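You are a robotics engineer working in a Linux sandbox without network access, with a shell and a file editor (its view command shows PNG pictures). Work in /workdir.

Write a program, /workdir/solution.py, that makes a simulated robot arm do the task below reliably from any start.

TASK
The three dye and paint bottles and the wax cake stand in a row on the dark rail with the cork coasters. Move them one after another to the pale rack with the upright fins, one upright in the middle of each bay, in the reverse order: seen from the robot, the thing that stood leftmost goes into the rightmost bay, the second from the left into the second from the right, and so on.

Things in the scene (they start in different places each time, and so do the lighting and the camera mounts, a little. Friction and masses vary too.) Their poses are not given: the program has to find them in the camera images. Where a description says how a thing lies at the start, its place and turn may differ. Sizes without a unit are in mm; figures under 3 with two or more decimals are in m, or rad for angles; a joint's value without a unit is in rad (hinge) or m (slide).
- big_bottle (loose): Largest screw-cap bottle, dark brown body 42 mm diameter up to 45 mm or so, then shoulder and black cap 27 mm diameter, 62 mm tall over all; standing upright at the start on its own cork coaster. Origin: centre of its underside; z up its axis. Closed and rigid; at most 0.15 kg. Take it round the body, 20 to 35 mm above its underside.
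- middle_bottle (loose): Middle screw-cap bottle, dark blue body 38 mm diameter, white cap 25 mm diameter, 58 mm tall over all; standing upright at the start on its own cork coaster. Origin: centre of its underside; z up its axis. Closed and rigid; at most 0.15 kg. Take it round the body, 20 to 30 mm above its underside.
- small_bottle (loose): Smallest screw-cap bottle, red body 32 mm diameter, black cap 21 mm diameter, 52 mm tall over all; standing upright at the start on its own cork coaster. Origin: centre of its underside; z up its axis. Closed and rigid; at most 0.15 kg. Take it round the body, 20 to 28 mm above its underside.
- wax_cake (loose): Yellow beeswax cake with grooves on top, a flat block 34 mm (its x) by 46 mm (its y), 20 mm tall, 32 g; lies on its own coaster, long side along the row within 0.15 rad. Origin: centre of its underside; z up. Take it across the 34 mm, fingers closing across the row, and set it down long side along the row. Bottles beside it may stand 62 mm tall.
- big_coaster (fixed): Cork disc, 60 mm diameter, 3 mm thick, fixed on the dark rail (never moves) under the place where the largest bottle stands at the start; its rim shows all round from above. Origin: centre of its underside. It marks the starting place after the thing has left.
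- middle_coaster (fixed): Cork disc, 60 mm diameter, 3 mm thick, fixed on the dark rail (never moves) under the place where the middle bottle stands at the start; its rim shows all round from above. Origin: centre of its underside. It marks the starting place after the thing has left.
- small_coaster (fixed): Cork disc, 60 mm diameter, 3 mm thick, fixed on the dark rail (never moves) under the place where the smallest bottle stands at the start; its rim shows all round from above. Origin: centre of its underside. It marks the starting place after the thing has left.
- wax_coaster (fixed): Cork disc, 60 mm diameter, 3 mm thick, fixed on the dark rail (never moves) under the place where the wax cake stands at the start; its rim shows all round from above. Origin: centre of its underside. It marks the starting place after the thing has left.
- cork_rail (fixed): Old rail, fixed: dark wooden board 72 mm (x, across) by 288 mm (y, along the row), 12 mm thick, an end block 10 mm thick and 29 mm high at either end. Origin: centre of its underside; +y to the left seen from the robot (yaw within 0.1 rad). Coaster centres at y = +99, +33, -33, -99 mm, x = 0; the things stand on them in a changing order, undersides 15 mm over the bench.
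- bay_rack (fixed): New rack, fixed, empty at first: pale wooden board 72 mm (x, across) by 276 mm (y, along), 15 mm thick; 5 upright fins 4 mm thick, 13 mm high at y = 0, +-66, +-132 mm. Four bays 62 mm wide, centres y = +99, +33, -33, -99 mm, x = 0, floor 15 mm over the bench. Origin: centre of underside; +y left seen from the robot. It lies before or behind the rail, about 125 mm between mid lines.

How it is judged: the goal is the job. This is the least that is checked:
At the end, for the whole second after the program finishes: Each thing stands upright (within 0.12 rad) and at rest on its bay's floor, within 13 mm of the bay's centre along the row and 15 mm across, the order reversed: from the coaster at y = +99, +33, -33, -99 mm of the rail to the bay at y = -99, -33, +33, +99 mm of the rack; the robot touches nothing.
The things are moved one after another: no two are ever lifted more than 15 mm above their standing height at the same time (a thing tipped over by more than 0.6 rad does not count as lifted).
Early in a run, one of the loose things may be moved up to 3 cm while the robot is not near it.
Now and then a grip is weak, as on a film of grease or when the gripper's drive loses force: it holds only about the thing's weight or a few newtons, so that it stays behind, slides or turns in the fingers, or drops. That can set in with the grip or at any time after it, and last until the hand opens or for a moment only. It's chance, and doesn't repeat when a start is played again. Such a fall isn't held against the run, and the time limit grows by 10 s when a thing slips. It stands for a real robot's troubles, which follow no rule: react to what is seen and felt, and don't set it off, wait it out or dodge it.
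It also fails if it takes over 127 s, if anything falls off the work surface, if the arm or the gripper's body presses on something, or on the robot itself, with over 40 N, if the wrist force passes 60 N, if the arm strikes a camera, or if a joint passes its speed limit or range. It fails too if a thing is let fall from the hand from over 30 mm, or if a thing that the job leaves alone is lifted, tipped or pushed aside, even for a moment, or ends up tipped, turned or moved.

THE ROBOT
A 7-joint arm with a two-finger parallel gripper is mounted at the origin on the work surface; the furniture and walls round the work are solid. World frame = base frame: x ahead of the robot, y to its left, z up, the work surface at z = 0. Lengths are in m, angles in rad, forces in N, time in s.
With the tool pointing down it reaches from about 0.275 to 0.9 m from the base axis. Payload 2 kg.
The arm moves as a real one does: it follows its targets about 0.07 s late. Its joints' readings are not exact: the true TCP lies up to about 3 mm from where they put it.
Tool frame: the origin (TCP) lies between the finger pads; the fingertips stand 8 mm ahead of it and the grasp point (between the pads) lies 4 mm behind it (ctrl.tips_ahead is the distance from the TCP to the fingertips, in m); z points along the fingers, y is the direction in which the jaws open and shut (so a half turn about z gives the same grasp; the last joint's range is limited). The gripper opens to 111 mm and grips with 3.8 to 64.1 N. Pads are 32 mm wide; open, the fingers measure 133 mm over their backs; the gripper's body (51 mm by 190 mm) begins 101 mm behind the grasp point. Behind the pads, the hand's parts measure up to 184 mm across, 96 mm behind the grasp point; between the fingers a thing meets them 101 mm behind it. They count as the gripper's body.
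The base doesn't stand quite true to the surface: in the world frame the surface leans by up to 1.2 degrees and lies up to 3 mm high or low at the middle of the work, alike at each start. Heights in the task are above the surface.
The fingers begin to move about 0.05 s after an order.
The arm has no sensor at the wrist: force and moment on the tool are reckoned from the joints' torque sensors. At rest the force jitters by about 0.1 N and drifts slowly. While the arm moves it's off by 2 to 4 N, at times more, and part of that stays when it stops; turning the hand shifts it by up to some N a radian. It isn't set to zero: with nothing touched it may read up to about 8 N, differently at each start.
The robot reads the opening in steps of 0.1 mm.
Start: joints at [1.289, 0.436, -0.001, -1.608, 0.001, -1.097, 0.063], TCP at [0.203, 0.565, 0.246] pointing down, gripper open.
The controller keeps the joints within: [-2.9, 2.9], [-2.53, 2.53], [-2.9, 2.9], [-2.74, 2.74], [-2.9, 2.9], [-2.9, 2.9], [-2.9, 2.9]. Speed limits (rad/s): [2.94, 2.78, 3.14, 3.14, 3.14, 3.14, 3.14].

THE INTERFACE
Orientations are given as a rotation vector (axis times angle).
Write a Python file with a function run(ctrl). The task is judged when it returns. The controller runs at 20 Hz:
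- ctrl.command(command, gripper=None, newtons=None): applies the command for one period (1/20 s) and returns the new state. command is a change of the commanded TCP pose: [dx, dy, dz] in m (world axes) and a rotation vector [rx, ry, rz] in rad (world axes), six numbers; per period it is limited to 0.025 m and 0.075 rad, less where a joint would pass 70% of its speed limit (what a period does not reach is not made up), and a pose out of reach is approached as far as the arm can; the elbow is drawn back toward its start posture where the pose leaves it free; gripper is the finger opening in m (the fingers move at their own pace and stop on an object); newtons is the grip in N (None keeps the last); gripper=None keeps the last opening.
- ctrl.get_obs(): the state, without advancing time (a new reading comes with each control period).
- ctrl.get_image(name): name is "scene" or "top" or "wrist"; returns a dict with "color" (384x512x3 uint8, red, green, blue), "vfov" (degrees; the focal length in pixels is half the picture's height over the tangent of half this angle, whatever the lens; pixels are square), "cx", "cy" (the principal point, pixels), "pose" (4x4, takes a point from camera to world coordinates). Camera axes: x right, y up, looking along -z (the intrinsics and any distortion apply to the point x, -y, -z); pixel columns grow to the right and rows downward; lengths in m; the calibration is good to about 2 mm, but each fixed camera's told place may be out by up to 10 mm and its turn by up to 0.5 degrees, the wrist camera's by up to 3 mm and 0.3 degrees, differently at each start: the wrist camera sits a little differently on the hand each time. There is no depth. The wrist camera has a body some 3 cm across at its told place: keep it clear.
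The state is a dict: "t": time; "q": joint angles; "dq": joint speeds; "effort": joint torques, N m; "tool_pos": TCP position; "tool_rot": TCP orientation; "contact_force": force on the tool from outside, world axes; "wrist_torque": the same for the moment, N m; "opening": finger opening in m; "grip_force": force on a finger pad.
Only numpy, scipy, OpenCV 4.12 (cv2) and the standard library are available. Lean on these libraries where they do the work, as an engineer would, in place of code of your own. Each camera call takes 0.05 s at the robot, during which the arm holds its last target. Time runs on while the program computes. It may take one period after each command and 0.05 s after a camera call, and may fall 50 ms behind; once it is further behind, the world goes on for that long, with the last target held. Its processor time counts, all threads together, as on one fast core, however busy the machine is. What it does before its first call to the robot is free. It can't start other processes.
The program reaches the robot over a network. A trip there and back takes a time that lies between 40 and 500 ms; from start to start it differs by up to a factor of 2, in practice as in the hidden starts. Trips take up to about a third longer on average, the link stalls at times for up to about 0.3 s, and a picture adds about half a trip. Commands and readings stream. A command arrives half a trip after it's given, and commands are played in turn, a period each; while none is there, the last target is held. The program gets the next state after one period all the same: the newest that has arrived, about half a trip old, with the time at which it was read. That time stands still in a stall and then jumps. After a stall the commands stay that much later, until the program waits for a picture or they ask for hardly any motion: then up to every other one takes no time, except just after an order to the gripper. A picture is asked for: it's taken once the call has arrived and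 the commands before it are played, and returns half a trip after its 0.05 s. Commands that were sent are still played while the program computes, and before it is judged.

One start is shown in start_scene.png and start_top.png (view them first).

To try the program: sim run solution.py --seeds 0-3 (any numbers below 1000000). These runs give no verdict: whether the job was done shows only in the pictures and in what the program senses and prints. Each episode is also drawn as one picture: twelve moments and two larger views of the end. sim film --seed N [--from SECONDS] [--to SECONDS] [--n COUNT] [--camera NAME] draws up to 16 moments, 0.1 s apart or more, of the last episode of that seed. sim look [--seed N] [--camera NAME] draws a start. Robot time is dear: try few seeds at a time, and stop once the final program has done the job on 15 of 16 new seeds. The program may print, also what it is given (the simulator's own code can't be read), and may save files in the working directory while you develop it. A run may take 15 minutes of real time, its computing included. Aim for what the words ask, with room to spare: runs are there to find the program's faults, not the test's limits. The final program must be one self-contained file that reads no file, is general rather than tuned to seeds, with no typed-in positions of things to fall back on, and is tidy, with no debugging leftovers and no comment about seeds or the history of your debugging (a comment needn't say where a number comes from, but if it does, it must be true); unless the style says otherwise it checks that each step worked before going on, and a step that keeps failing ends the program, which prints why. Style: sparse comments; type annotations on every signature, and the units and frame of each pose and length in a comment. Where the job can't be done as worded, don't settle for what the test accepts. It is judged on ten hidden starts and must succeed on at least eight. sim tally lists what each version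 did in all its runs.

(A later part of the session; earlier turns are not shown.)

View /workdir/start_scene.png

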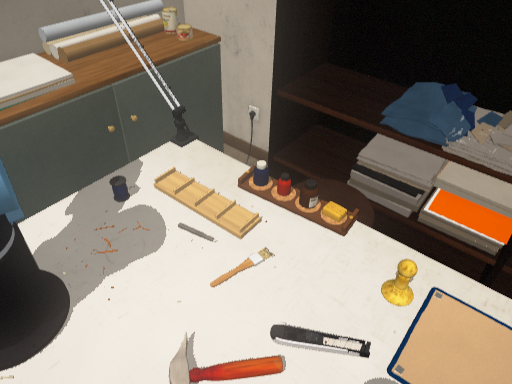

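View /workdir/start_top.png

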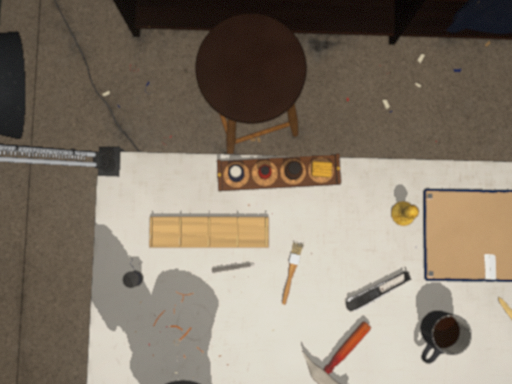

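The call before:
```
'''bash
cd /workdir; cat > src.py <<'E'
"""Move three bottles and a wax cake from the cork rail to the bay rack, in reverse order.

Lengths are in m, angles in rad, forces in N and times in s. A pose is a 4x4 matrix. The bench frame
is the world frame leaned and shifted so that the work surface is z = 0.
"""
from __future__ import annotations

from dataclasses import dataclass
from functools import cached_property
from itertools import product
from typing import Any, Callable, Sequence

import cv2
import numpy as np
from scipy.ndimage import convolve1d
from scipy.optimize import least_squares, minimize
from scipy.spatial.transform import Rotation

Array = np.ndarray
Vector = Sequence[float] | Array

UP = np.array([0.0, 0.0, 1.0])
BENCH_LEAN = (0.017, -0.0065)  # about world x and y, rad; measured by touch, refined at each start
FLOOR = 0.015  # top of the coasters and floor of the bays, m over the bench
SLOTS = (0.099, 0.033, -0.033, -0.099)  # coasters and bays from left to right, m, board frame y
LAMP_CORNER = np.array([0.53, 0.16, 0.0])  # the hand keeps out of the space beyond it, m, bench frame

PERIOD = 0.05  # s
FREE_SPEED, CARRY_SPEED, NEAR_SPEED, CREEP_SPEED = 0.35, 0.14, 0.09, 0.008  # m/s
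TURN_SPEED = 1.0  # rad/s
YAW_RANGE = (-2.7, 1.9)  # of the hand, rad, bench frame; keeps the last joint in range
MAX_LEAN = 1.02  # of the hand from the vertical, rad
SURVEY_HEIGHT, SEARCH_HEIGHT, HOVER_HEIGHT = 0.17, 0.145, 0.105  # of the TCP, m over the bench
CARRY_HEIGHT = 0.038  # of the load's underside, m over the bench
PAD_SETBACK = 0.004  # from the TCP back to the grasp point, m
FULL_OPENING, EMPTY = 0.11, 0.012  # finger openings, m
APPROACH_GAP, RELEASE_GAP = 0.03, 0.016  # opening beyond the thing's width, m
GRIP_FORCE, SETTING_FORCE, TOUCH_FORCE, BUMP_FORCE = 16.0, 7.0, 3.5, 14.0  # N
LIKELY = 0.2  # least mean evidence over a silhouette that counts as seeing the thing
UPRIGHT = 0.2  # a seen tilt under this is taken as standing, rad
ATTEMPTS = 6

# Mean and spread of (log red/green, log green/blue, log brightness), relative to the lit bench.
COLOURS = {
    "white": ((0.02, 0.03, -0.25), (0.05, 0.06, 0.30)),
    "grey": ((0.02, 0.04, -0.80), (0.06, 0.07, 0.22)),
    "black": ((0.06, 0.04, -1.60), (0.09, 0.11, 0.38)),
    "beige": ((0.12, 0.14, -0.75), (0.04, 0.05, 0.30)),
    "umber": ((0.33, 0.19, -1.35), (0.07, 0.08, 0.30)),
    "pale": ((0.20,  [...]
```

```text
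boards [    1.2    17.     -6.4     3.     -6.8    -0.6     2.6    -7.1    -9.1 -1469.8 -1172.1    -0.1    -1.4     5.1] [46, 61, 51, 69, 65, 56, 58, 44]
survey big bottle [  0.124 100.89   46.   ] 0.48
survey middle bottle [  0.001 -33.104  44.   ] 0.41
survey small bottle [-0.047 33.534 41.   ] 0.56
survey wax cake [ -0.397 -99.075  25.   ] 0.94
look big bottle [-0.169 -1.77   0.   ] [ 0.038 -0.002] 0.63
look big bottle [ 0.753 11.602  0.   ] [-0.036 -0.026] 0.5
look big bottle [-36.7   -43.048 -15.   ] [0. 0.] 0.0
anyhow [ 0.572 -0.025  0.021] [-0.71   0.704  0.   ] 343.4123931489043 348.0871647808483
search big bottle [ 0.572 -0.034  0.036] [-0.723  0.691  0.   ] 0.1 15.941700000000093
anyhow [ 0.455 -0.276  0.043] [ 0.001 -0.001  1.   ] 8791.65868967478 8579.483816268537
anyhow [ 0.453 -0.278  0.044] [ 0.02  -0.001  1.   ] 16704.244522851703 16381.340686070194
search big bottle [ 0.453 -0.277  0.046] [0. 0. 1.] 0.64 20.59170000000016
look small bottle [-41.175  30.234 -15.   ] [-0.005 -0.001] 0.0
anyhow [ 0.598 -0.067  0.016] [-0.123  0.992  0.   ] 9.546004454000341 9.575402195961992
search small bottle [ 0.597 -0.069  0.016] [-0.154  0.988  0.   ] 0.01 23.641700000000203
anyhow [ 0.392 -0.262  0.021] [0.995 0.036 0.096] 63.27120625800421 28.27778739695708
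anyhow [ 0.302 -0.369  0.031] [-0.388 -0.416  0.822] 5.89392210537166 0.030238018800934074
search small bottle [ 0.302 -0.369  0.031] [-0.388 -0.416  0.822] 0.01 28.091700000000266
stopped: the small bottle is lost from view
boards [    2.6    17.1    -6.3     9.4    11.1    15.      8.     10.7    -3.9 -1310.9  -969.9    -1.4    -3.1     6.4] [32, 65, 45, 62, 61, 17, 63, 56]
survey big bottle [ -1.181 -98.569  46.   ] 0.74
survey middle bottle [ -0.283 -31.512  44.   ] 0.37
survey small bottle [ -0.496 101.226  41.   ] 0.64
survey wax cake [-0.863 34.563 25.   ] 0.89
look small bottle [-0.22  -1.509  0.   ] [ 0.035 -0.001] 0.64
look small bottle [ 1.414 10.38   0.   ] [-0.039  0.015] 0.75
look small bottle [-12.607 -27.576   0.   ] [-0.018 -0.005] 0.0
anyhow [ 0.628 -0.1    0.015] [ 0.062 -0.981 -0.186] 20.047160464441983 19.280616315047638
search small bottle [ 0.624 -0.1    0.016] [ 0.198 -0.98   0.   ] 0.01 16.141700000000096
anyhow [ 0.54  -0.311  0.067] [-0.426  0.785  0.45 ] 1179.2366810280116 686.1570484490081
anyhow [ 0.453 -0.262  0.041] [ 0.055 -0.083  0.995] 1820.2879385383053 1603.8954949555864
search small bottle [ 0.453 -0.262  0.041] [ 0.055 -0.083  0.995] 0.46 20.64170000000016
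look small bottle [-39.909 -40.091 -14.755] [0. 0.] 0.0
anyhow [ 0.366 -0.273  0.016] [-0.763  0.646  0.   ] 46.886557024211925 46.886557024211925
search small bottle [ 0.366 -0.273  0.016] [-0.763  0.646  0.   ] 0.16 26.99170000000025
anyhow [ 0.307 -0.536  0.016] [-0.651 -0.759  0.   ] 0.0 0.0
end of log
boards [    2.9    17.1    -6.6     0.1     7.5    11.1    -0.6     8.8    11.9 -1244.4 -1019.1    -2.2     0.6     2.8] [44, 65, 49, 64, 60, 52, 61, 51]
survey big bottle [  0.492 -32.697  46.   ] 0.62
survey middle bottle [  0.318 -98.945  44.   ] 0.43
survey small bottle [ 0.25  33.865 41.   ] 0.67
survey wax cake [  0.322 100.333  25.   ] 0.96
look wax cake [ 0.76  -0.503  0.   ] [0. 0.] 0.97
look wax cake [0.902 8.989 0.   ] [0. 0.] 1.0
look wax cake [-38.019 -41.888   0.   ] [0. 0.] 0.0
anyhow [0.348 0.02  0.01 ] [0. 0. 1.] 25.509000747499172 31.15089059375238
search wax cake [0.346 0.021 0.01 ] [0. 0. 1.] 0.1 16.4833000000001
anyhow [ 0.543 -0.263  0.023] [ 0.012 -0.052  0.999] 10318.04515460636 10196.489307678716
anyhow [ 0.546 -0.262  0.022] [ 0.176 -0.053  0.983] 14722.327910703174 14577.097913194328
search wax cake [ 0.545 -0.263  0.025] [0. 0. 1.] 0.94 21.133300000000165
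look small bottle [43.579 39.408  0.   ] [0. 0.] 0.07
anyhow [ 0.393 -0.021  0.016] [-1.    -0.007 -0.008] 47.44992481747485 31.343379677408283
search small bottle [ 0.393 -0.021  0.016] [-1.    -0.007 -0.008] 0.15 24.133300000000208
anyhow [ 0.58  -0.065  0.046] [-0.804 -0.273  0.529] 519.423290075026 303.7994972430509
anyhow [0.484 0.049 0.016] [-0.671  0.741 -0.009] 42.23772655568926 26.22334055099825
search small bottle [0.484 0.049 0.016] [-0.671  0.741 -0.009] 0.02 28.43330000000027
stopped: the small bottle is lost from view
boards [    0.3    17.     -6.7    11.5     4.4     2.4    12.5     4.2     6.  -1204.2 -1168.2    -0.3     2.5     6.3] [44, 63, 50, 66, 63, 57, 59, 42]
survey big bottle [  1.195 -33.11   46.   ] 0.72
survey middle bottle [ 1.045 33.379 44.   ] 0.42
survey small bottle [  1.131 100.     41.   ] 0.64
survey wax cake [  0.83  -99.605  25.   ] 0.94
look small bottle [ 0.464 -0.216  0.   ] [ 0.015 -0.006] 0.67
look small bottle [ 2.705 10.909  0.   ] [-0.062 -0.017] 0.93
look small bottle [-40.696 -39.291   0.   ] [0. 0.] 0.0
anyhow [ 0.365 -0.106  0.016] [-0.144  0.99  -0.009] 53.6485127946947 48.551986383855194
search small bottle [ 0.365 -0.106  0.016] [-0.144  0.99  -0.009] 0.03 15.975000000000094
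anyhow [ 0.386 -0.142  0.03 ] [0.561 0.065 0.825] 47.53751223625686 53.07047468244342
anyhow [ 0.351 -0.14   0.03 ] [-0.329 -0.468  0.821] 42.26678460424275 27.73635120838558
search small bottle [ 0.351 -0.14   0.03 ] [-0.329 -0.468  0.821] 0.13 20.375000000000156
stopped: the small bottle is lost from view
boards [    0.5    17.1    -6.4   -11.8    -2.2     0.6   -12.6    -4.8     1.6 -1282.6  -913.3    -0.5    -1.7     4.1] [47, 58, 43, 64, 65, 36, 61, 41]
anyhow [ 0.387 -0.168  0.02 ] [-0.49   0.807 -0.33 ] 6928.308667238856 6799.332525655588
[ 0.387 -0.168  0.019] [-0.544  0.839  0.   ] 0.46006774398555367 0.5722336769104004
[ 0.386 -0.166  0.029 -0.995 -0.571  0.   ] 0.054000000000000006 0.03802990913391113
anyhow [ 0.387 -0.169  0.015] [-0.568  0.822 -0.033] 9135.484374179203 9087.214924454127
[ 0.387 -0.169  0.019] [-0.564  0.826  0.   ] 0.44917508737775247 0.5633232593536377
[ 0.386 -0.168  0.029 -0.971 -0.571  0.   ] 0.054000000000000006 0.0373380184173584
boards [    1.8    17.     -6.4     4.3    12.      7.7     5.6    10.3     0.7 -1398.6  -971.9    -0.6    -1.5    10.6] [28, 65, 37, 61, 63, 10, 63, 48]
anyhow [ 0.45  -0.272  0.03 ] [ 0.118 -0.978  0.172] 6804.011324230645 6464.892318374023
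[ 0.45  -0.272  0.03 ] [ 0.118 -0.978  0.172] 0.6934126695473338 0.5268986225128174
[ 0.45  -0.271  0.033 -1.451  0.398 -0.   ] 0.061999971718945175 0.08103013038635254
/workdir/verbose.py:839: UserWarning: Gimbal lock detected. Setting third angle to zero since it is not possible to uniquely determine all angles.
  options.append((cost + (APPROACH_GAP - gap) * 60 + reach_cost(scene, thing, tool, opening), tool, opening))
```

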